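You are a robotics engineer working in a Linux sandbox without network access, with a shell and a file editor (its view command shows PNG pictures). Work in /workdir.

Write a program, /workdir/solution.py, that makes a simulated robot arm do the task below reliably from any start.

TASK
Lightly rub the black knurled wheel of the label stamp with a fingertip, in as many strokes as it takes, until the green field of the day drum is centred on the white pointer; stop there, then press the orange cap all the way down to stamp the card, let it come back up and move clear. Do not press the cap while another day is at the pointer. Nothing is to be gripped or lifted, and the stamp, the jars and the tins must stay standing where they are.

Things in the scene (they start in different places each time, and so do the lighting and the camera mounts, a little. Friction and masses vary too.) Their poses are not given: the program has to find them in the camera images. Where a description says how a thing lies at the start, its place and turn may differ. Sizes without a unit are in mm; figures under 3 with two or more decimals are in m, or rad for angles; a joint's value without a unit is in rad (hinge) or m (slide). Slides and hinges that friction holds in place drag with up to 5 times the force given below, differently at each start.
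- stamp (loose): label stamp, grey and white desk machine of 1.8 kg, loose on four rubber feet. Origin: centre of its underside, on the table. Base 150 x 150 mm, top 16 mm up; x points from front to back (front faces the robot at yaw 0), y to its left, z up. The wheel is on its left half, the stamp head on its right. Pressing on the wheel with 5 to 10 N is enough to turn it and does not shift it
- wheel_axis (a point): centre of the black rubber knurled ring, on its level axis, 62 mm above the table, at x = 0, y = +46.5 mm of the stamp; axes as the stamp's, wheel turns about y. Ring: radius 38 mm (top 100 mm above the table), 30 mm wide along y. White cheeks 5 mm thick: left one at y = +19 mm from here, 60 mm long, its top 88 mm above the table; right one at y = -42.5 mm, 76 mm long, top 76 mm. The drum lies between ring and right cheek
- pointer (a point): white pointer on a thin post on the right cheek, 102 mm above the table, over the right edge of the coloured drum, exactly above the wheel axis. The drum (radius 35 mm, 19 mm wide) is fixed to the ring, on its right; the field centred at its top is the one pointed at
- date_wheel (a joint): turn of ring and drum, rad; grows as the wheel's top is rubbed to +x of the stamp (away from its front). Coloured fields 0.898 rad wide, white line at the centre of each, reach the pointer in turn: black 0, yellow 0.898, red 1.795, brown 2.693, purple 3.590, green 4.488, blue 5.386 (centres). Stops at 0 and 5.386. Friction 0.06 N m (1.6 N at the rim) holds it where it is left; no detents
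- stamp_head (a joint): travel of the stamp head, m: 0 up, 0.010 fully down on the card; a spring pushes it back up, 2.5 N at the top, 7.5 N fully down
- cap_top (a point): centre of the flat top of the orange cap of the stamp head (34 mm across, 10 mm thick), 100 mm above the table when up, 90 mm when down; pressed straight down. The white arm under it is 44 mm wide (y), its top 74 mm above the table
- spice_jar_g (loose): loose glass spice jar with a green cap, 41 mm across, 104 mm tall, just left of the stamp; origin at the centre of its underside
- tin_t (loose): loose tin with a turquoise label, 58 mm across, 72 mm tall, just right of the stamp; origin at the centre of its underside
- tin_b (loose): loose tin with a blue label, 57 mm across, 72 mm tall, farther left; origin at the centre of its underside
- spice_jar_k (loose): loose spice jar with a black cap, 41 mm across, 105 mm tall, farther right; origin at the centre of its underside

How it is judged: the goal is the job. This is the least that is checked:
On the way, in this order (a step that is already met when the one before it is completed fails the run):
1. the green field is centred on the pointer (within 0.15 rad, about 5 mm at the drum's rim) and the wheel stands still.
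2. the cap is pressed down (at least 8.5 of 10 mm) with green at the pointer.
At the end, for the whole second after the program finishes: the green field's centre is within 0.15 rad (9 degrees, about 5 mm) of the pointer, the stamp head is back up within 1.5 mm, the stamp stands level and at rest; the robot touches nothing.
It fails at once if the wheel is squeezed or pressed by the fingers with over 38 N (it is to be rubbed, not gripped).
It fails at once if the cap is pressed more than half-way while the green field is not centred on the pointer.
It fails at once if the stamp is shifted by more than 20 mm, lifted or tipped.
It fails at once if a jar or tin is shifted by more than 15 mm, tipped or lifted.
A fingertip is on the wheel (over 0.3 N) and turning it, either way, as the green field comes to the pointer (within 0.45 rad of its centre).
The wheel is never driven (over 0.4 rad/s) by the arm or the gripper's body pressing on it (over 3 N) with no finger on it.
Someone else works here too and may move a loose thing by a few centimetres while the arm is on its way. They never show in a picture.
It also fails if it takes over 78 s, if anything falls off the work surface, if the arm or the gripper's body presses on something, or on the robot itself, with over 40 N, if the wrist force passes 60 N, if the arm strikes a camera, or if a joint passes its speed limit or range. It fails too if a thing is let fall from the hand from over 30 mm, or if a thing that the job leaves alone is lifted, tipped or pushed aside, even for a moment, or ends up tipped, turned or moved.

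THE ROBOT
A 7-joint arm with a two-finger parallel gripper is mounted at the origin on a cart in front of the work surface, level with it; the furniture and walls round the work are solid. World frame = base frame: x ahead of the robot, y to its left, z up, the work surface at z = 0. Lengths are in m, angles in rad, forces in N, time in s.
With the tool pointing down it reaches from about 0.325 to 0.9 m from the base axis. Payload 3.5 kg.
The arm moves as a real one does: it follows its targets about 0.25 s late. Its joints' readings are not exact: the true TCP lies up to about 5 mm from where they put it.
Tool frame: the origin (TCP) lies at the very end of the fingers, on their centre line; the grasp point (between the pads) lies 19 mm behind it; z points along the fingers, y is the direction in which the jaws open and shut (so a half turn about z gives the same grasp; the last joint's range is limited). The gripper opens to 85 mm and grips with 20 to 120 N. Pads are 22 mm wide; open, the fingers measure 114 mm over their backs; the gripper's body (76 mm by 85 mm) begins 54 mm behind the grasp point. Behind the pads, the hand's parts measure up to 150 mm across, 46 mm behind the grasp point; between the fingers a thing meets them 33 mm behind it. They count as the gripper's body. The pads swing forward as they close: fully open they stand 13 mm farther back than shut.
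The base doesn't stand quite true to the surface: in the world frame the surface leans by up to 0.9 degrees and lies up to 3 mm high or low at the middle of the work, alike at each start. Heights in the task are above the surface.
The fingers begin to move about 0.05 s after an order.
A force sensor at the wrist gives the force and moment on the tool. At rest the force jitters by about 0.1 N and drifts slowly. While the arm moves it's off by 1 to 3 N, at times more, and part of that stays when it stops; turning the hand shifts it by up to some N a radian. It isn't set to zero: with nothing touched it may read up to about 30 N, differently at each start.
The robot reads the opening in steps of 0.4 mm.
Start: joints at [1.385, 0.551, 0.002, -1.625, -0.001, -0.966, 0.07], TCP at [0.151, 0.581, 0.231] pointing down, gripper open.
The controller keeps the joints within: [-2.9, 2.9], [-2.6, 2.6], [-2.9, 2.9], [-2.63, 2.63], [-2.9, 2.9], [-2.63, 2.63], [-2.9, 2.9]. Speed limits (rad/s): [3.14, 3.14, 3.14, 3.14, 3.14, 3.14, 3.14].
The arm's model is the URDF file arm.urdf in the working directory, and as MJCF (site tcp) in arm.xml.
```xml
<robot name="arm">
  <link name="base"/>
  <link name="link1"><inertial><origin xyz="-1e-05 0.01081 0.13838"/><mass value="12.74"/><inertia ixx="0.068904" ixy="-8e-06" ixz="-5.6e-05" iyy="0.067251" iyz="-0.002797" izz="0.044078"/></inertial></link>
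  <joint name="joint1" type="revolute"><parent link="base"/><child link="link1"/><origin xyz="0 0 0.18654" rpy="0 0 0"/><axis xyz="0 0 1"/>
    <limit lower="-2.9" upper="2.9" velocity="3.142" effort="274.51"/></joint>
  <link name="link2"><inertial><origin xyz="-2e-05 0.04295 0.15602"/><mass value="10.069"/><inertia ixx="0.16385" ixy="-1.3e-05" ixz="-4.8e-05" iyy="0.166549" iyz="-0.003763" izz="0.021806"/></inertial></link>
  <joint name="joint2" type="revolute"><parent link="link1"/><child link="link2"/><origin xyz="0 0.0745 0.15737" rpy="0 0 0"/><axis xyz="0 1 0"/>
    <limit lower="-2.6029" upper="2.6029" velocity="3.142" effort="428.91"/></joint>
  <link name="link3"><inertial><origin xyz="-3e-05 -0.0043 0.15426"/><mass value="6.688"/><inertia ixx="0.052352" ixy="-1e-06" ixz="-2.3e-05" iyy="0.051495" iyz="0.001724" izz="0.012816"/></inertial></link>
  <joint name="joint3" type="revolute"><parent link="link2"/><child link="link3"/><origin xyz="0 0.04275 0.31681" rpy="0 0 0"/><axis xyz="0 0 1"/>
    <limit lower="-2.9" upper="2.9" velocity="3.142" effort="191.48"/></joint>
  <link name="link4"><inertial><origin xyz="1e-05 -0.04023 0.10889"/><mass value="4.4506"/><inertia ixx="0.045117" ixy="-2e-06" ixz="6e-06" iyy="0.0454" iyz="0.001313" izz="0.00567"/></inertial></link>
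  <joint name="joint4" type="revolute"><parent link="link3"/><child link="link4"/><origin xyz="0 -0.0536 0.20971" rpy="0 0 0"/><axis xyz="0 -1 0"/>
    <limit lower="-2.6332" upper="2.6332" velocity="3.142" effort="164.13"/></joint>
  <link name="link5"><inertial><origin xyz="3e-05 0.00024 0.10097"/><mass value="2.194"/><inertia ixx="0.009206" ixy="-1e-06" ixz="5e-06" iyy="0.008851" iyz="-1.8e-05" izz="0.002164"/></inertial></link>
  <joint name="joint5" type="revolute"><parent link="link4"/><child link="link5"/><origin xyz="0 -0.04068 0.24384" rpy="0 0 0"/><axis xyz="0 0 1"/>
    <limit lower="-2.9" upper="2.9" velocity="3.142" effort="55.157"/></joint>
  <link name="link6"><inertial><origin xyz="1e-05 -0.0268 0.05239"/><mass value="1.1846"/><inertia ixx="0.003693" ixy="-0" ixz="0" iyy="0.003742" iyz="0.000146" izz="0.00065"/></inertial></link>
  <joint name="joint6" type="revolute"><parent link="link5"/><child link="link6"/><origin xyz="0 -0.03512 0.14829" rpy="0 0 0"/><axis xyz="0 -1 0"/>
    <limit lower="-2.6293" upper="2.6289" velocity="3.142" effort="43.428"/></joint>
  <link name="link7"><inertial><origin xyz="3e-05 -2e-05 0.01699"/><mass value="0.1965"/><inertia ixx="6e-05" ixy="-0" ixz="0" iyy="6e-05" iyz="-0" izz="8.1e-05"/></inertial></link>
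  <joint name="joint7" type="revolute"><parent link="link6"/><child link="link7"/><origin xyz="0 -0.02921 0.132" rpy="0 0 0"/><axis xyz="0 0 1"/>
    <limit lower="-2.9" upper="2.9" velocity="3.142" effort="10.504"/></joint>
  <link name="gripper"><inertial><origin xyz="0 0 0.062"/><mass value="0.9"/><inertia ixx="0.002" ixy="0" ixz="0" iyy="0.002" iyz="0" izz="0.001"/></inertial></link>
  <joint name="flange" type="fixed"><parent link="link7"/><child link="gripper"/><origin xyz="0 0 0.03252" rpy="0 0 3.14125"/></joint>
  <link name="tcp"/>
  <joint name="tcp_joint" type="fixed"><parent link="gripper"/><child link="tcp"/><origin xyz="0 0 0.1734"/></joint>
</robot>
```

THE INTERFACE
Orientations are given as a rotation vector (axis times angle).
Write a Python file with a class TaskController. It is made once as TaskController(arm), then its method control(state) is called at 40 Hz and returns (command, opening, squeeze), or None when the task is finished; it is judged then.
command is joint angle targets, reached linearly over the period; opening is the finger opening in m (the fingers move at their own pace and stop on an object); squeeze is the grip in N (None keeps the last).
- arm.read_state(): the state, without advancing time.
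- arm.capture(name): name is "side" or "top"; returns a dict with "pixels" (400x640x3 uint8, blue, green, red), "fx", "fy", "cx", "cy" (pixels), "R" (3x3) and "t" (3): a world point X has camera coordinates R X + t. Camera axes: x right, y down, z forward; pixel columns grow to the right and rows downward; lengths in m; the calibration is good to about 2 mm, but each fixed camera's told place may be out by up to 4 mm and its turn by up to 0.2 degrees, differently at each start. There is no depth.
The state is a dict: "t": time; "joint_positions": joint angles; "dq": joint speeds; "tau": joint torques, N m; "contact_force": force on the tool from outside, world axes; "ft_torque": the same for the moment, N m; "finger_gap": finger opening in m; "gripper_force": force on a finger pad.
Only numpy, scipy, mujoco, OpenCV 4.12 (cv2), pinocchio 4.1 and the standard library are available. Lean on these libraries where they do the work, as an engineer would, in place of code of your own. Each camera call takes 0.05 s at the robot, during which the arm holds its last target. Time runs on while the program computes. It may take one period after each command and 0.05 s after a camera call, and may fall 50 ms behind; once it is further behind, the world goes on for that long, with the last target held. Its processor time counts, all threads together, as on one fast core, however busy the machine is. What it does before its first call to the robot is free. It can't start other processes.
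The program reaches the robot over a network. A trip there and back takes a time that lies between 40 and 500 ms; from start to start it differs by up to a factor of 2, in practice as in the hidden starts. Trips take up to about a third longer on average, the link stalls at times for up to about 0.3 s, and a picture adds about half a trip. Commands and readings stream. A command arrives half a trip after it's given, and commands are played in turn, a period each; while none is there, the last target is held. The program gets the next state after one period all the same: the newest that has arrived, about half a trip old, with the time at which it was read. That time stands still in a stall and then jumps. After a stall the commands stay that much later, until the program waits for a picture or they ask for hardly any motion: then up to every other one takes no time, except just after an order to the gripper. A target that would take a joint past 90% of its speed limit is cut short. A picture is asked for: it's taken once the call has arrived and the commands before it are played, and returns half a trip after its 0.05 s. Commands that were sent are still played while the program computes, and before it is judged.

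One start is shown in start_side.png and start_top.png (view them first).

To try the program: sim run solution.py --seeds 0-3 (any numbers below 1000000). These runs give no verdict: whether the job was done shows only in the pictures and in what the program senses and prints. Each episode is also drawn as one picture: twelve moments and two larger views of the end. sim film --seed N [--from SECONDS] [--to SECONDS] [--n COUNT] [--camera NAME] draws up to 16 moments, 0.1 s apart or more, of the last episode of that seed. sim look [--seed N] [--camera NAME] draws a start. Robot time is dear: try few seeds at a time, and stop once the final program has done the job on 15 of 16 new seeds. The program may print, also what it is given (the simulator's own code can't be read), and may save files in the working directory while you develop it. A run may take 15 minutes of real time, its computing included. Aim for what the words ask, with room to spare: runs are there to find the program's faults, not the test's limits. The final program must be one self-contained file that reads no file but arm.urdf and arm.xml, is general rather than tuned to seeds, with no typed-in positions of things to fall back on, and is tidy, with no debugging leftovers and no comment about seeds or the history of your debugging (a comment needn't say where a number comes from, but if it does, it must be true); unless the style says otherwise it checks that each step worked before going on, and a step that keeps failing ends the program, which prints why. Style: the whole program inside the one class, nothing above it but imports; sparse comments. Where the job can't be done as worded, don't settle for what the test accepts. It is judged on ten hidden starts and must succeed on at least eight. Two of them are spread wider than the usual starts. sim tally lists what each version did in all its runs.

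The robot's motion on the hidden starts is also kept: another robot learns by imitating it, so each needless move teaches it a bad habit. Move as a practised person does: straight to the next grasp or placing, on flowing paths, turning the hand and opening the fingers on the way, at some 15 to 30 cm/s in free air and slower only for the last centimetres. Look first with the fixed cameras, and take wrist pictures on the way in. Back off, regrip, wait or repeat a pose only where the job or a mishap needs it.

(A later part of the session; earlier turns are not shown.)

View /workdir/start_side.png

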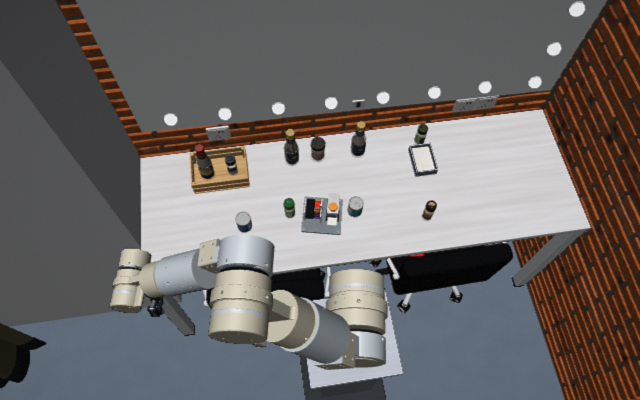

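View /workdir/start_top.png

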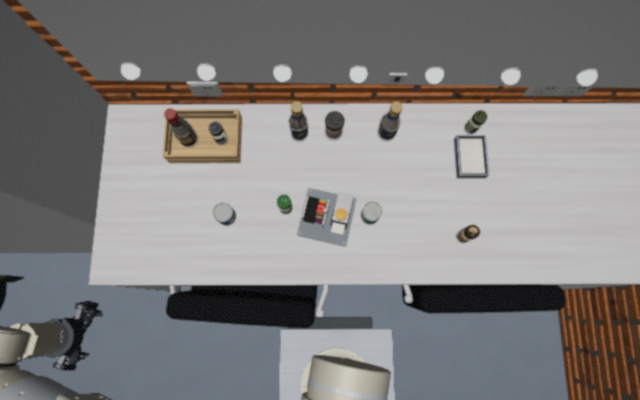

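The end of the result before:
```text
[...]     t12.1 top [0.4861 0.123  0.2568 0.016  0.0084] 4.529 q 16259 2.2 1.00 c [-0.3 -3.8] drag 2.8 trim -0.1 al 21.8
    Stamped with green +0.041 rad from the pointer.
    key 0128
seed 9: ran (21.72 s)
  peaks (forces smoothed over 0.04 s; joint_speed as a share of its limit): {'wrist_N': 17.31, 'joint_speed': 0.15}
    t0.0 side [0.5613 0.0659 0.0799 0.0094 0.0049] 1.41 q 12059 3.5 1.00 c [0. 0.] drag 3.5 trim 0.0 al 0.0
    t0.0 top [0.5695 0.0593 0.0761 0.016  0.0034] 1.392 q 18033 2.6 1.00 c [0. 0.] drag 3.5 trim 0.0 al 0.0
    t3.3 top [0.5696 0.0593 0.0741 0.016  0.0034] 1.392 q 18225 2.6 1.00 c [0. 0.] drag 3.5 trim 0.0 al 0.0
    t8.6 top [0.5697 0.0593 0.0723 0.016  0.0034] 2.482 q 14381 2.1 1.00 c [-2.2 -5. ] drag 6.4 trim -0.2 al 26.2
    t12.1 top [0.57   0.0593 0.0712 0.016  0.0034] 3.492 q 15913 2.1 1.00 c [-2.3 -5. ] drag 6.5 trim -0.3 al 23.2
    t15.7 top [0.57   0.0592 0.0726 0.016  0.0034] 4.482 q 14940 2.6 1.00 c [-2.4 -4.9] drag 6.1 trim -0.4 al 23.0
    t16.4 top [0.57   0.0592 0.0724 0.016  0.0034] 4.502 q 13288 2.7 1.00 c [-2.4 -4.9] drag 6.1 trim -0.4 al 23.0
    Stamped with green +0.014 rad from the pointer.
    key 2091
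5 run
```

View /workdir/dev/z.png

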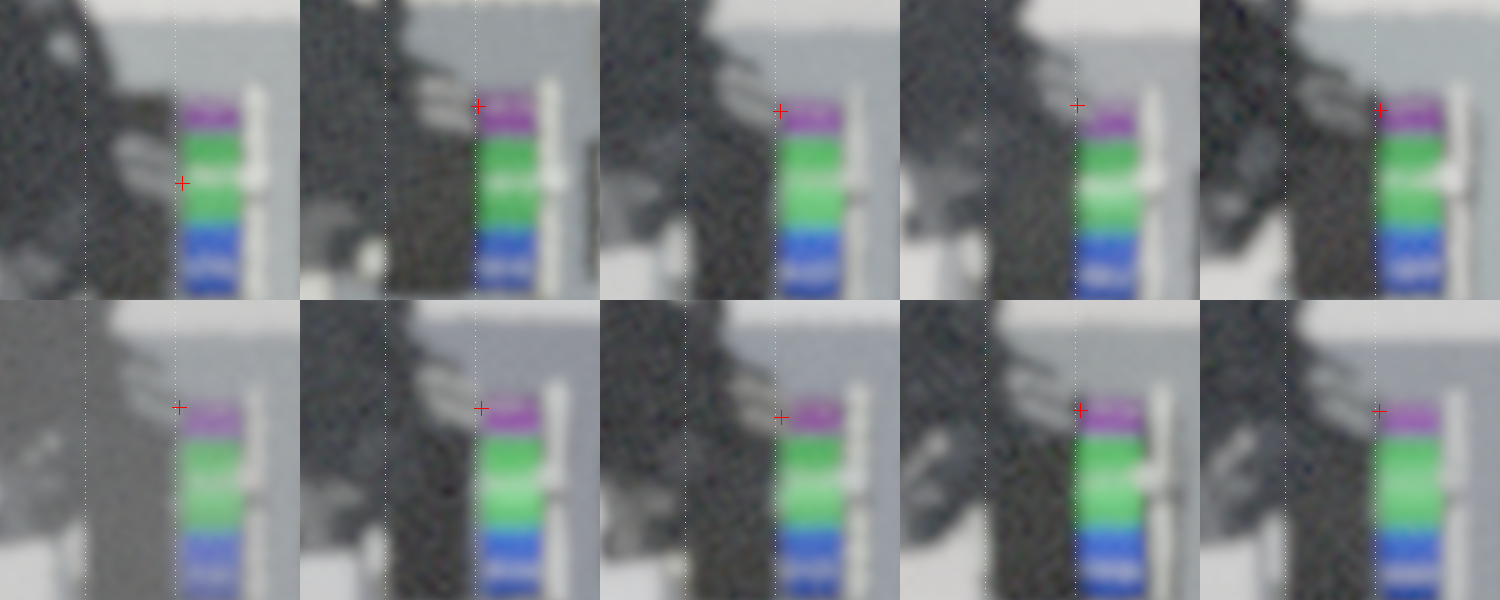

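```bash
cd /workdir; cat > dev/df.py <<'E'
import sys,glob,pickle,numpy as np,cv2,os
ims=[]
for f in sorted(glob.glob('dev/log_*'),key=os.path.getmtime)[-int(sys.argv[1]):]:
    log,caps=pickle.load(open(f,'rb'));T=[c[1]['pixels'] for c in caps if c[0]=='top']
    a,b=[cv2.cvtColor(x,cv2.COLOR_BGR2GRAY)[90:300,130:530] for x in(T[0],T[-1])];im=np.dstack([a,a,b]);cv2.putText(im,f[8:12],(5,200),0,.5,(0,255,0));ims.append(im)
while len(ims)%4:ims.append(ims[0]*0)
cv2.imwrite('dev/z.png',np.vstack([np.hstack(ims[i:i+4]) for i in range(0,len(ims),4)]))
E
python dev/df.py 10; python dev/show.py 2033; python dev/df.py 10
```

View /workdir/dev/z.png

View /workdir/dev/p.png

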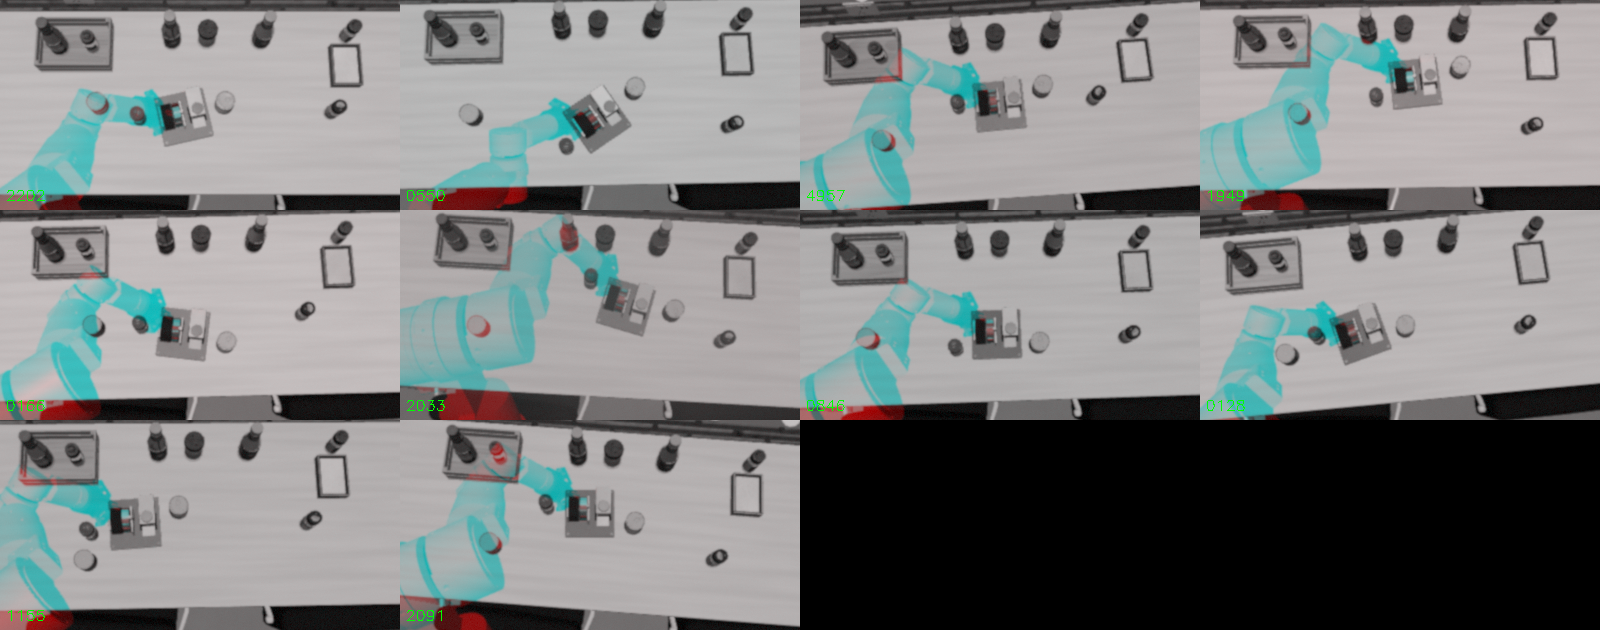

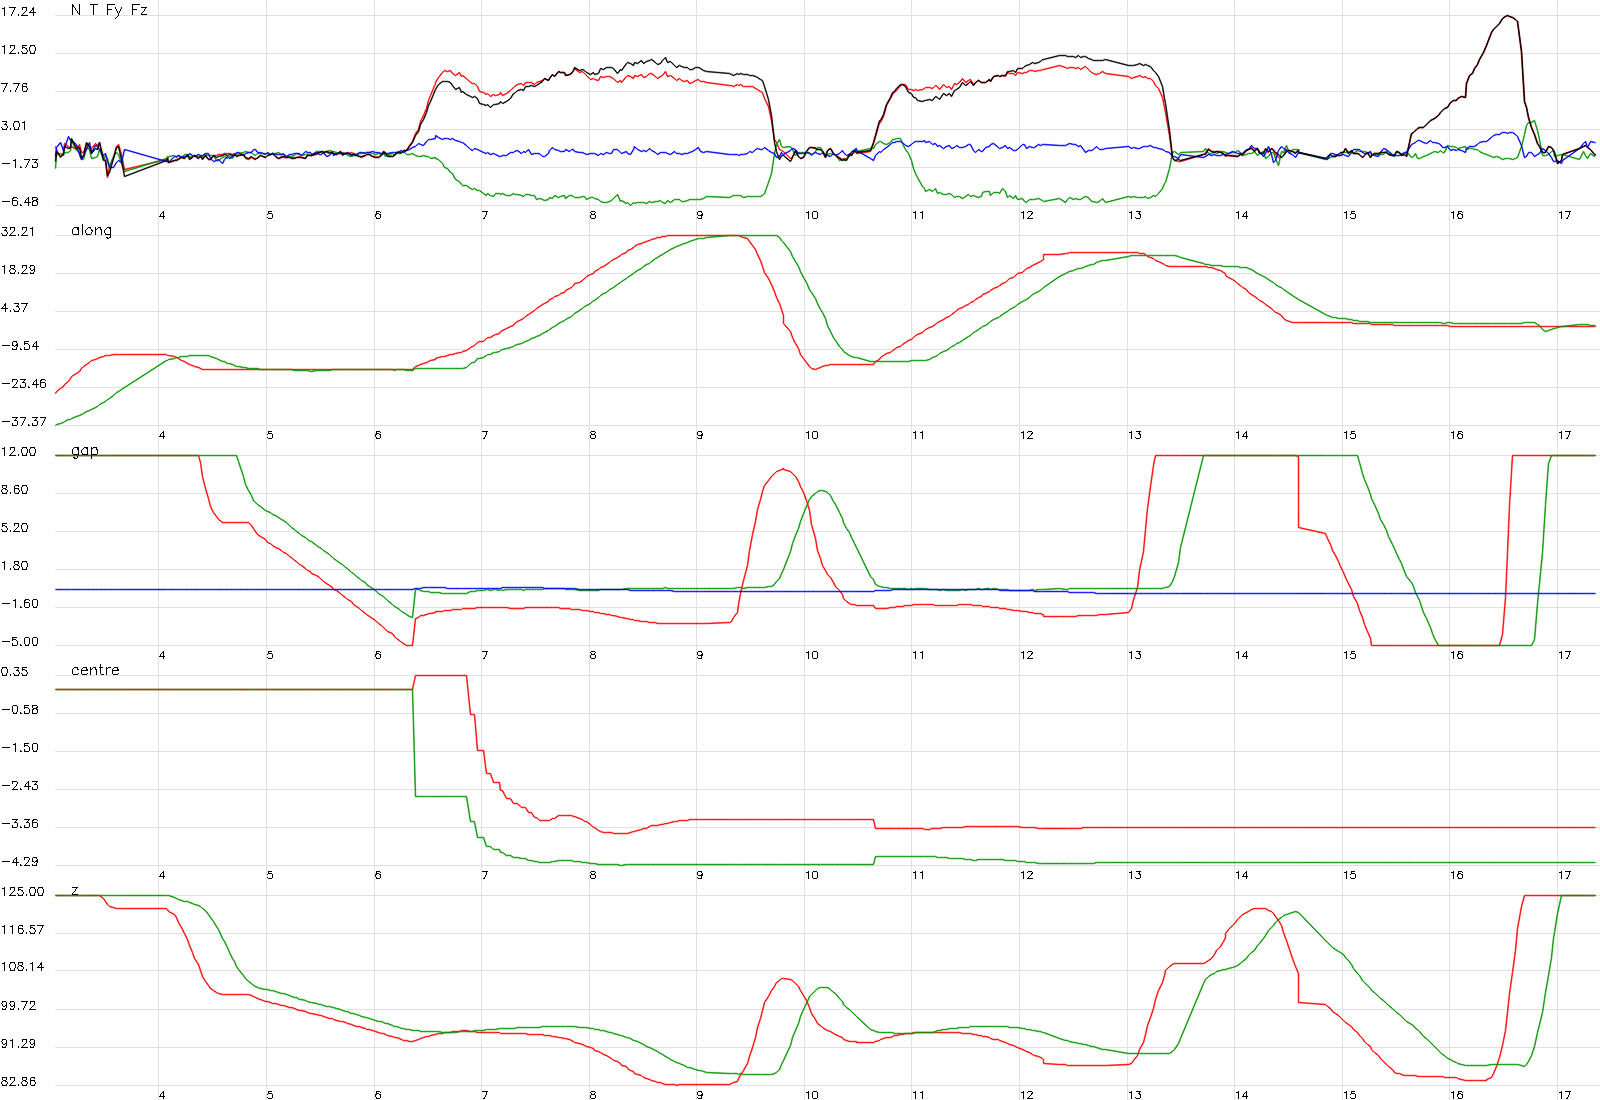

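```bash
cd /workdir; cat > dev/bt.py <<'E'
import pickle,glob,numpy as np,cv2
np.set_printoptions(precision=3,suppress=True)
fs=sorted(glob.glob('dev/cap*.pkl'))
def P(c):return np.array([[c['fx'],0,c['cx']],[0,c['fy'],c['cy']],[0,0,1]])@np.c_[c['R'],c['t']]
d=pickle.load(open([f for f in fs if '06116232' in f][0],'rb'))
# rectify both views to several heights
ims=[]
for n in('top','side'):
  row=[]
  for z in(0,.1,.18):
    X,Y=np.meshgrid(np.linspace(.9,.6,150),np.linspace(.6,-.45,525),indexing='ij');u=np.stack([X,Y,0*X+z,0*X+1],-1)@P(d[n]).T
    im=cv2.remap(d[n]['pixels'],(u[...,0]/u[...,2]).astype('f4'),(u[...,1]/u[...,2]).astype('f4'),cv2.INTER_CUBIC)
    im[::25,::5]=(0,255,0);im[::5,::50]=(0,255,0);row.append(im)
  ims.append(np.vstack(row))
cv2.imwrite('dev/z.png',cv2.resize(np.hstack(ims),None,fx=1.7,fy=1.7))
E
python dev/bt.py
```

View /workdir/dev/z.png

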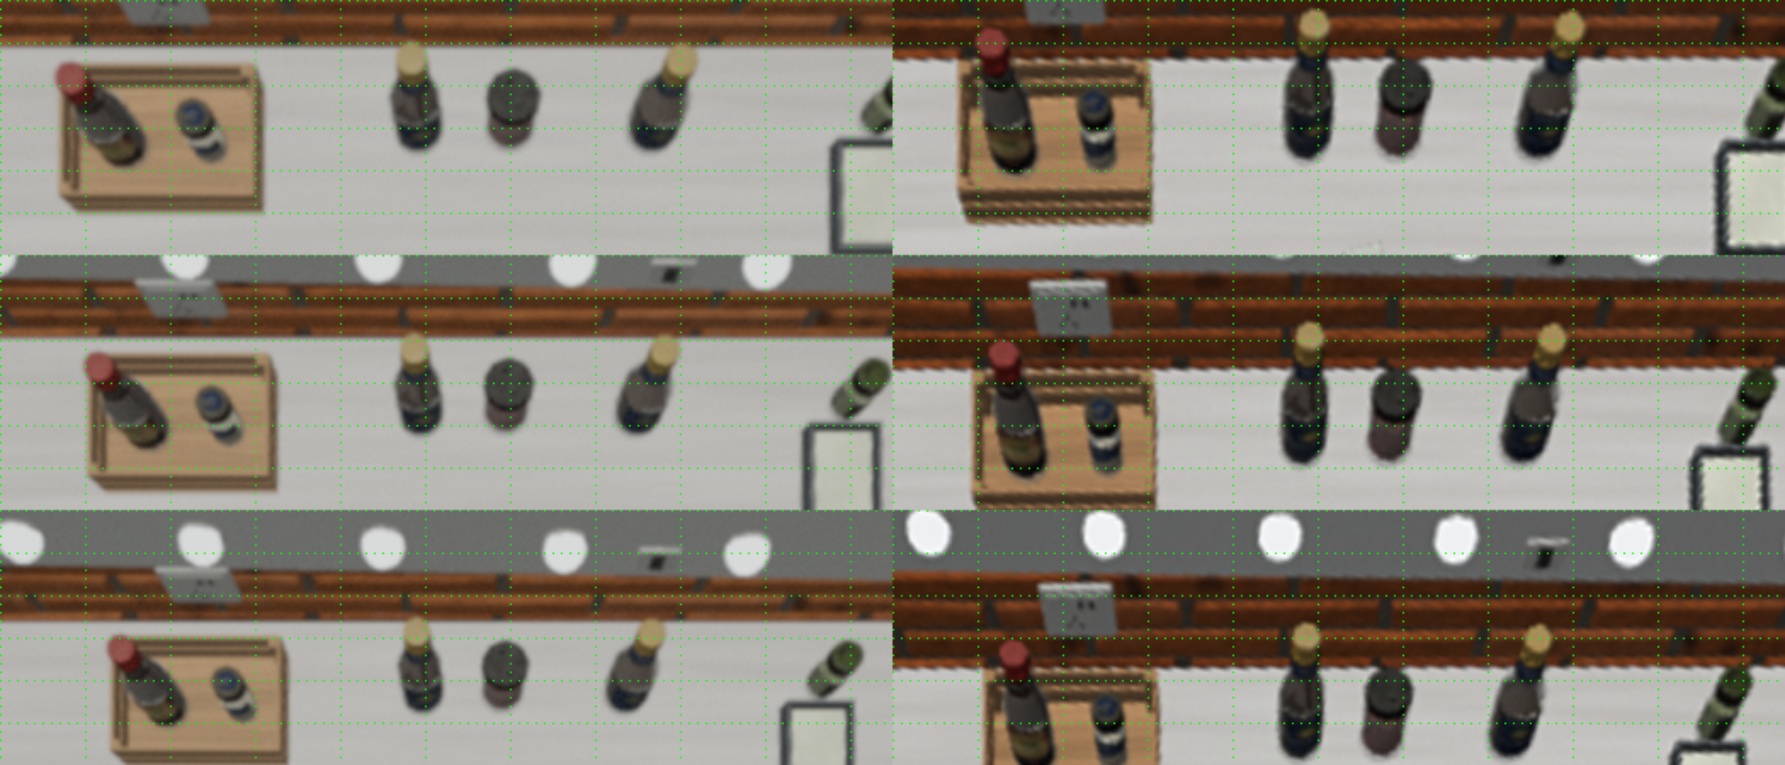

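```bash
cd /workdir; mkdir -p dev/looks; time (for i in $(seq 12 91); do p=$(sim look --seed $i --camera top | sed 's/picture: //'); mv $p dev/looks/$i.png; done); cat > dev/ds.py <<'E'
import sys,glob,pickle,numpy as np,cv2
sys.path.insert(0,'.');from solution import *
from scipy.optimize import least_squares
np.set_printoptions(precision=3,suppress=True,linewidth=170)
q0=np.array([1.385,0.551,0.002,-1.625,-0.001,-0.966,0.07])
class A:
    def read_state(s):return dict(t=0,joint_positions=q0,contact_force=np.zeros(3))
c=TaskController(A());ref=pickle.load(open(glob.glob('dev/cap06116232*')[0],'rb'))['top']
sift=cv2.SIFT_create(contrastThreshold=.02);m=np.zeros((400,640),np.uint8);m[50:185]=1;m[160:,200:450]=0
k0,d0=sift.detectAndCompute(ref['pixels'],m);out=[]
for f in sorted(glob.glob('dev/looks/*.png')):
    im=cv2.imread(f)
    if im.shape[:2]!=(400,640): im=cv2.resize(im,(640,400),interpolation=cv2.INTER_AREA)
    k,d=sift.detectAndCompute(im,None);M=[a for a,b in cv2.BFMatcher().knnMatch(d0,d,k=2) if a.distance<.8*b.distance]
    T,_=cv2.estimateAffinePartial2D(np.float32([k[a.trainIdx].pt for a in M]),np.float32([k0[a.queryIdx].pt for a in M]))
    v,a=c._observe('top',dict(ref,pixels=cv2.warpAffine(im,T,(640,400))))
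    if v is None or a is None: print(f,v,a);continue
    out.append([int(f[10:-4]),*v[:3],a,c.quality[1]])
out=np.array(out);print(out.min(0),out.max(0),out.std(0))
for j in(1,2,3,4,5):print(np.sort(out[:,j]));o=np.argsort(out[:,j]);print(out[o[:3],0],out[o[-3:],0])
np.save('dev/dist.npy',out)
E
OMP_NUM_THREADS=1 python dev/ds.py
```

```text
[12.     0.404 -0.195 -0.672  0.922  1.725] [91.     0.61   0.215  0.675  2.644  5.112] [23.092  0.06   0.096  0.314  0.499  0.753]
[0.404 0.416 0.417 0.428 0.428 0.431 0.434 0.435 0.437 0.438 0.441 0.442 0.443 0.444 0.446 0.448 0.451 0.452 0.453 0.453 0.453 0.456 0.458 0.46  0.461 0.462 0.463 0.463
 0.467 0.479 0.48  0.481 0.486 0.487 0.488 0.489 0.496 0.499 0.501 0.503 0.516 0.517 0.517 0.517 0.52  0.521 0.521 0.53  0.538 0.538 0.541 0.548 0.549 0.556 0.559 0.56
 0.562 0.563 0.564 0.565 0.569 0.572 0.572 0.574 0.578 0.581 0.581 0.581 0.583 0.588 0.589 0.59  0.59  0.596 0.596 0.598 0.603 0.604 0.605 0.61 ]
[12. 60. 63.] [15. 24. 77.]
[-0.195 -0.183 -0.152 -0.15  -0.142 -0.14  -0.132 -0.108 -0.102 -0.097 -0.095 -0.094 -0.092 -0.089 -0.083 -0.074 -0.073 -0.071 -0.069 -0.063 -0.061 -0.057 -0.056 -0.046
 -0.042 -0.039 -0.034 -0.031 -0.027 -0.024 -0.02  -0.015 -0.013 -0.002  0.005  0.009  0.017  0.018  0.019  0.02   0.024  0.025  0.026  0.029  0.029  0.032  0.033  0.048
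  0.055  0.057  0.064  0.066  0.066  0.067  0.078  0.082  0.083  0.09   0.091  0.094  0.099  0.1    0.101  0.103  0.113  0.114  0.115  0.116  0.117  0.122  0.124  0.127
  0.131  0.132  0.152  0.154  0.178  0.183  0.193  0.215]
[60. 43. 75.] [13. 12. 63.]
[-0.672 -0.668 -0.564 -0.501 -0.449 -0.44  -0.426 -0.411 -0.389 -0.388 -0.378 -0.375 -0.339 -0.328 -0.321 -0.309 -0.285 -0.262 -0.26  -0.246 -0.21  -0.18  -0.167 -0.144
 -0.137 -0.129 -0.129 -0.091 -0.084 -0.08  -0.068 -0.033 -0.032 -0.029 -0.028 -0.01   0.009  0.013  0.013  0.016  0.016  0.038  0.042  0.043  0.047  0.075  0.086  0.1
  0.1    0.104  0.113  0.122  0.131  0.155  0.171  0.183  0.207  0.221  0.227  0.23   0.238  0.253  0.283  0.283  0.296  0.302  0.331  0.371  0.393  0.397  0.398  0.415
  0.431  0.435  0.487  0.499  0.567  0.63   0.664  0.675]
[51. 89. 59.] [82. 41. 73.]
[0.922 0.936 0.964 0.968 0.989 1.018 1.038 1.108 1.141 1.154 1.161 1.184 1.189 1.196 1.218 1.223 1.32  1.324 1.324 1.338 1.387 1.388 1.399 1.417 1.444 1.484 1.485 1.491
 1.507 1.549 1.556 1.58  1.581 1.589 1.597 1.609 1.644 1.653 1.666 1.674 1.714 1.737 1.741 1.757 1.785 1.791 1.821 1.823 1.858 1.889 1.91  1.979 1.997 2.054 2.055 2.109
 2.12  2.142 2.169 2.22  2.223 2.227 2.245 2.277 2.281 2.284 2.287 2.318 2.339 2.443 2.443 2.462 2.465 2.588 2.595 2.603 2.613 2.62  2.641 2.644]
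[69. 48. 23.] [72. 16. 73.]
[1.725 1.882 1.933 1.969 2.059 2.111 2.111 2.116 2.135 2.147 2.152 2.169 2.175 2.19  2.249 2.273 2.282 2.292 2.32  2.351 2.354 2.389 2.41  2.434 2.52  2.52  2.533 2.539
 2.553 2.569 2.629 2.649 2.654 2.669 2.689 2.704 2.711 2.741 2.756 2.766 2.794 2.925 2.953 3.014 3.015 3.027 3.052 3.088 3.093 3.156 3.185 3.213 3.223 3.246 3.253 3.31
 3.312 3.313 3.378 3.381 3.396 3.414 3.443 3.543 3.571 3.578 3.613 3.663 3.824 3.825 3.875 3.878 4.181 4.211 4.297 4.333 4.6   4.627 5.044 5.112]
[79. 51. 75.] [32. 34. 38.]

real	2m27.931s
user	0m2.420s
sys	0m0.582s
```

```bash
cd /workdir; python - <<'E'
import sys;sys.path.insert(0,'dev');from ed import *
between("    def _rim(self, along):","    def _world(",'''    def _rim(self, along):
        """Tip position (x, z) and outward normal at a distance along the rim from its top."""
        flat = np.clip(along - self.RING * self.pitch, -self.TIP_HALF_FLAT, self.TIP_HALF_FLAT)
        turn = (along - flat) / self.RING
        normal = np.array([np.sin(turn), np.cos(turn)])
        return self.centre + flat * self._tip_edge() + self.RING * normal, normal

    def _on_rim(self, point):
        """Distance along the rim, clearance and normal for a tip position in the world."""
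        spoke = ((point - self.origin) @ self.axes)[::2] - self.centre
        flat = np.clip(spoke @ self._tip_edge(), -self.TIP_HALF_FLAT, self.TIP_HALF_FLAT)
        spoke -= flat * self._tip_edge()
        radius = np.linalg.norm(spoke)
        return flat + self.RING * np.arctan2(*spoke), radius - self.RING, spoke / radius

    def _tip_edge(self):
        return np.array([np.cos(self.pitch), -np.sin(self.pitch)])

''')
between("    def _working_hand","    def _command",'''    def _choose_hand(self):
        """Jaws along the rub, leaning left of the top camera's line of sight.

        The hand also pitches as needed to keep the wrist neither cramped nor far out.
        """
        wheel = self._world(self.centre + [0, self.RING])
        _, y, z = (self.top_camera - wheel) @ self.axes
        lean = np.clip(np.arctan2(y, z) + 0.48, 0.45, 0.7)
        pitches = np.linspace(-0.3, 0.3, 31)
        hands = self.axes @ Rotation.from_euler("XZX", [np.pi - lean, np.pi / 2, 0]).as_matrix()
        hands = Rotation.from_rotvec(np.outer(pitches, self.axes[:, 1])).as_matrix() @ hands
        reach = np.linalg.norm((wheel - self.WRIST_TO_TIP * hands[:, :, 2])[:, :2], axis=1)
        best = (np.abs(reach - reach.clip(*self.WRIST_REACH)) + 0.01 * np.abs(pitches)).argmin()
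        self.pitch = pitches[best]
        return hands[best]

''')
rep('Rotation.from_euler("XZX", [np.pi - lean, np.pi / 2, 0])','Rotation.from_euler("XZ", [np.pi - lean, -np.pi / 2])')
rep("""            start, _ = self._plan_stroke()
            hover""","""            hand = self._choose_hand()
            start, _ = self._plan_stroke()
            hover""")
rep("""hover],
                                   0.27, self._working_hand())""","hover], 0.27, hand)")
rep("    CONTACT_GIVE","    WRIST_TO_TIP, WRIST_REACH = 0.338, (0.41, 0.61)\n    CONTACT_GIVE")
rep("        self.turn_per_metre =","        self.pitch = 0.0\n        self.turn_per_metre =")
rep("LANE = 0.0485","LANE = 0.0475")
rep("< 1.4 * cost[best]","< 1.3 * cost[best]")
rep("        travel = (self.GREEN - self.angle) / self.turn_per_metre\n","        travel = self._travel_left()\n")
rep("        left = (self.GREEN - self.angle) / self.turn_per_metre\n","        left = self._travel_left()\n")
rep("    def _plan_stroke(self):",'''    def _travel_left(self):
        error = self.GREEN - self.angle
        return (error - np.sign(error) * self.CREEP) / self.turn_per_metre

    def _plan_stroke(self):''')
rep("    TABLE_LEAN","    CREEP = 0.015  # the wheel runs on by this much as the tip settles and lifts\n    TABLE_LEAN")
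rep("AIM, ACCEPT = 0.055, 0.075","AIM, ACCEPT = 0.06, 0.075")
save()
E
cat > dev/kin.py <<'E'
import sys,glob,pickle,numpy as np,cv2
sys.path.insert(0,'.');from solution import *
np.set_printoptions(precision=3,suppress=True,linewidth=190)
q0=np.array([1.385,0.551,0.002,-1.625,-0.001,-0.966,0.07])
class A:
    def read_state(s):return dict(t=0,joint_positions=q0,contact_force=np.zeros(3))
c=TaskController(A());cams=pickle.load(open(glob.glob('dev/cap06116232*')[0],'rb'));c.top_camera=-cams['top']['R'].T@cams['top']['t']
secs=np.array([[.011,.008,0],[.012,.012,-.03],[.02,.035,-.045],[.02,.063,-.065],[.02,.063,-.09],[.038,.043,-.075],[.038,.043,-.12],[.04,.04,-.17]])
HP=np.vstack([np.array([[a,b,1] for a in(-1,0,1) for b in(-1,0,1)])*s for s in secs])
def clear():
    _,H=c._kinematics(c.q);P=HP@H.T+c.data.site_xpos[0];J=c.data.xpos
    L=np.linspace(J[6],J[7],8);P=np.vstack([np.c_[P,0*P[:,0]],np.c_[L,np.full(8,.05)],np.c_[np.linspace(J[5],J[6],5),np.full(5,.065)]]);d=[]
    for x,y,r,h in[(.753,.11,.028,.12),(.753,.11,.016,.185),(.755,0,.028,.105),(.753,-.165,.028,.12),(.753,-.165,.016,.185),(.73,.455,.03,.2)]:
        d.append((np.hypot((np.hypot(P[:,0]-x,P[:,1]-y)-r).clip(0),(P[:,2]-h).clip(0))-P[:,3]).min())
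    loc=(P[:,:3]-c.origin)@c.axes;jar=(P[:,2]-P[:,3])[loc[:,1]>.085].min(initial=1)-.104
    return min(d),(.82-P[:,0]-P[:,3]).min(),jar
def trial(x,y,yaw):
    c.q=q0.copy();c.target,c.hand=c._kinematics(q0);c._place(np.array([x,y,yaw]));c.angle=.9;Q=[];C=[];vis=[]
    def look():
        return False;yield
    c._look=look
    def go(g):
        for i,q in enumerate(g):
            Q.append(q)
            if i%4==0:C.append(clear())
        C.append(clear())
    def see():
        r=[]
        for n in('top','side'):
            m=c._arm_mask(cams[n],np.zeros(3));pts=np.array([[.035*np.sin(a),b,.062+.035*np.cos(a)] for a in np.linspace(-1.2,.8,20) for b in(.0145,.017,.0195,.022)])
            uv=c._project(cams[n],np.array([x,y,yaw,0,0]),pts).round().astype(int);r.append(((m[uv[:,1],uv[:,0]]==0).reshape(20,4).sum(1).clip(0,2)/2).mean())
            mk=c._project(cams[n],np.array([x,y,yaw,0,0]),c.marks).round().astype(int);r.append(1-m[mk[:,1],mk[:,0]].mean())
        vis.append(r)
    try:
        go(c._approach());see()
        for s in(-.019,0,.03):go(c._glide([c._world(c._rim(s)[0])],.05))
        see();go(c._glide([c.origin+c.axes@c.CAP-[0,0,.01]],.15));go(c._glide([c.target+[0,0,.03],c.target+[0,0,.04]-.05*c.hand[:,2]],.2))
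    except c.Failure as e: return None
    Q=np.array(Q);return np.r_[x,y,yaw,c.pitch,np.min(C,0),np.min(vis,0),(c.model.jnt_range[:,1]-abs(Q).max(0)).min(),abs(np.diff(Q,axis=0)).max()*40,abs(Q[:,5]).min(),Q[-1]]
if __name__=='__main__':
  print('x y yaw pitch | bottle wall jar | topdrum topmarks sidedrum sidemarks | limit speed minj6')
  for x in(.4,.5,.615):
    for y in(-.2,0,.21):
        for yaw in(-.68,0,.68):
            r=trial(x,y,yaw);print((x,y,yaw,'FAIL') if r is None else np.round(r,2) if 0 else r)
E
OMP_NUM_THREADS=1 python dev/kin.py
cat > dev/mk.py <<'E'
from kin import *
ims=[]
for k in('2033','0550'):
    log,caps=pickle.load(open('dev/log_%s.pkl'%k,'rb'));name,cam,q,v,a,_,err,_=caps[-2];c.q=q;m=c._arm_mask(cam,err['top'])
    ims.append(cv2.drawContours(cam['pixels'].copy(),cv2.findContours(m,0,1)[0],-1,(0,255,0)))
cv2.imwrite('dev/z.png',np.hstack(ims))
E
python dev/mk.py
```

View /workdir/dev/z.png

```text
x y yaw pitch | bottle wall jar | topdrum topmarks sidedrum sidemarks | limit speed minj6
[ 0.4   -0.2   -0.68   0.     0.193  0.206  0.037  1.     0.765  1.     0.853  0.571  0.536  0.601  0.202  0.714 -0.435 -1.94  -0.253 -0.825 -0.866]
[ 0.4   -0.2    0.     0.04   0.236  0.326  0.028  0.7    0.706  0.625  0.794  0.345  0.853  0.032  0.448  0.751 -0.602 -2.223 -0.75  -0.381 -0.89 ]
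(0.4, -0.2, 0.68, 'FAIL')
[ 0.4    0.    -0.68   0.     0.2    0.228  0.042  1.     0.824  1.     0.735  0.576  0.555  0.699  0.516  0.623 -0.341 -1.967 -0.105 -0.935 -0.613]
[ 0.4    0.     0.     0.     0.236  0.329  0.04   1.     0.706  0.9    0.794  0.394  0.662  0.365  0.682  0.575 -0.37  -2.177 -0.451 -0.65  -0.83 ]
[ 0.4    0.     0.68   0.3    0.247  0.337  0.016  1.     0.765  0.1    0.765  0.258  0.77   0.301  0.742  0.602 -0.326 -2.247 -0.784 -0.62  -1.164]
[ 0.4    0.21  -0.68  -0.3    0.231  0.308  0.028  1.     0.853  0.9    0.441  0.701  0.518  0.828  1.035  0.706 -0.314 -1.843 -0.149 -1.045  0.031]
[ 0.4    0.21   0.     0.     0.252  0.329  0.042  1.     0.853  0.     0.412  0.615  0.527  0.71   0.887  0.602 -0.178 -1.938 -0.289 -0.936 -0.636]
[ 0.4    0.21   0.68   0.     0.275  0.346  0.042  1.     0.765  0.     0.588  0.402  0.697  0.328  0.973  0.519 -0.213 -2.17  -0.629 -0.607 -0.918]
[ 0.5   -0.2   -0.68  -0.1    0.111  0.139  0.034  1.     0.765  1.     0.882  0.657  0.468  0.649  0.186  0.757 -0.397 -1.779 -0.261 -0.847 -0.808]
[ 0.5   -0.2    0.     0.     0.143  0.229  0.03   0.775  0.735  0.475  0.794  0.529  0.561  0.278  0.354  0.777 -0.492 -2.007 -0.681 -0.514 -0.967]
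(0.5, -0.2, 0.68, 'FAIL')
[ 0.5    0.    -0.68  -0.18   0.124  0.174  0.034  1.     0.824  1.     0.882  0.731  0.496  0.703  0.559  0.715 -0.366 -1.828 -0.208 -0.912 -0.453]
[ 0.5    0.     0.     0.     0.138  0.229  0.04   1.     0.765  0.95   0.794  0.637  0.514  0.54   0.534  0.657 -0.296 -1.942 -0.438 -0.76  -0.937]
[ 0.5    0.     0.68   0.06   0.166  0.25   0.03   0.825  0.706  0.     0.765  0.347  1.327  0.001  0.737  0.685 -0.522 -2.205 -1.038 -0.307 -0.929]
[ 0.5    0.21  -0.68  -0.3    0.149  0.208  0.028  1.     0.853  1.     0.529  0.911  0.464  0.932  0.877  0.791 -0.284 -1.636 -0.195 -1.124 -0.067]
[ 0.5    0.21   0.    -0.16   0.183  0.239  0.035  1.     0.853  1.     0.618  0.723  0.481  0.634  0.864  0.674 -0.242 -1.852 -0.403 -0.839 -0.57 ]
[ 0.5    0.21   0.68   0.     0.188  0.247  0.04   1.     0.765  0.     0.647  0.574  0.7    0.437  0.812  0.608 -0.176 -1.983 -0.644 -0.656 -1.047]
[ 0.615 -0.2   -0.68  -0.3    0.012  0.082  0.028  1.     0.794  1.     0.853  0.725  0.407  0.596  0.236  0.838 -0.414 -1.653 -0.335 -0.766 -0.628]
[ 0.615 -0.2    0.    -0.04   0.04   0.116  0.028  0.775  0.765  0.65   0.765  0.687  0.41   0.494  0.255  0.842 -0.381 -1.735 -0.63  -0.663 -1.043]
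[ 0.615 -0.2    0.68   0.     0.06   0.142  0.026  0.3    0.647  0.     0.735  0.415  1.421  0.002  0.495  1.118 -0.986 -2.01  -0.95   0.335 -1.146]
[ 0.615  0.    -0.68  -0.3    0.034  0.087  0.028  1.     0.853  1.     0.882  0.884  0.438  0.79   0.519  0.836 -0.353 -1.599 -0.286 -0.967 -0.381]
[ 0.615  0.     0.    -0.16   0.045  0.123  0.029  1.     0.765  0.8    0.794  0.78   0.433  0.497  0.492  0.741 -0.311 -1.793 -0.507 -0.683 -0.864]
[ 0.615  0.     0.68   0.     0.073  0.14   0.029  0.7    0.765  0.     0.765  0.549  0.873  0.001  0.634  0.786 -0.495 -1.995 -1.019 -0.313 -0.974]
[ 0.615  0.21  -0.68  -0.3    0.081  0.092  0.028  1.     0.853  1.     0.5    1.008  0.544  0.966  0.714  0.906 -0.225 -1.348 -0.246 -1.255 -0.16 ]
[ 0.615  0.21   0.    -0.3    0.1    0.133  0.028  1.     0.853  1.     0.765  0.892  0.411  0.592  0.8    0.776 -0.283 -1.709 -0.498 -0.767 -0.531]
[ 0.615  0.21   0.68  -0.02   0.084  0.136  0.037  1.     0.794  0.     0.735  0.788  0.659  0.544  0.691  0.725 -0.147 -1.758 -0.69  -0.715 -1.12 ]
```

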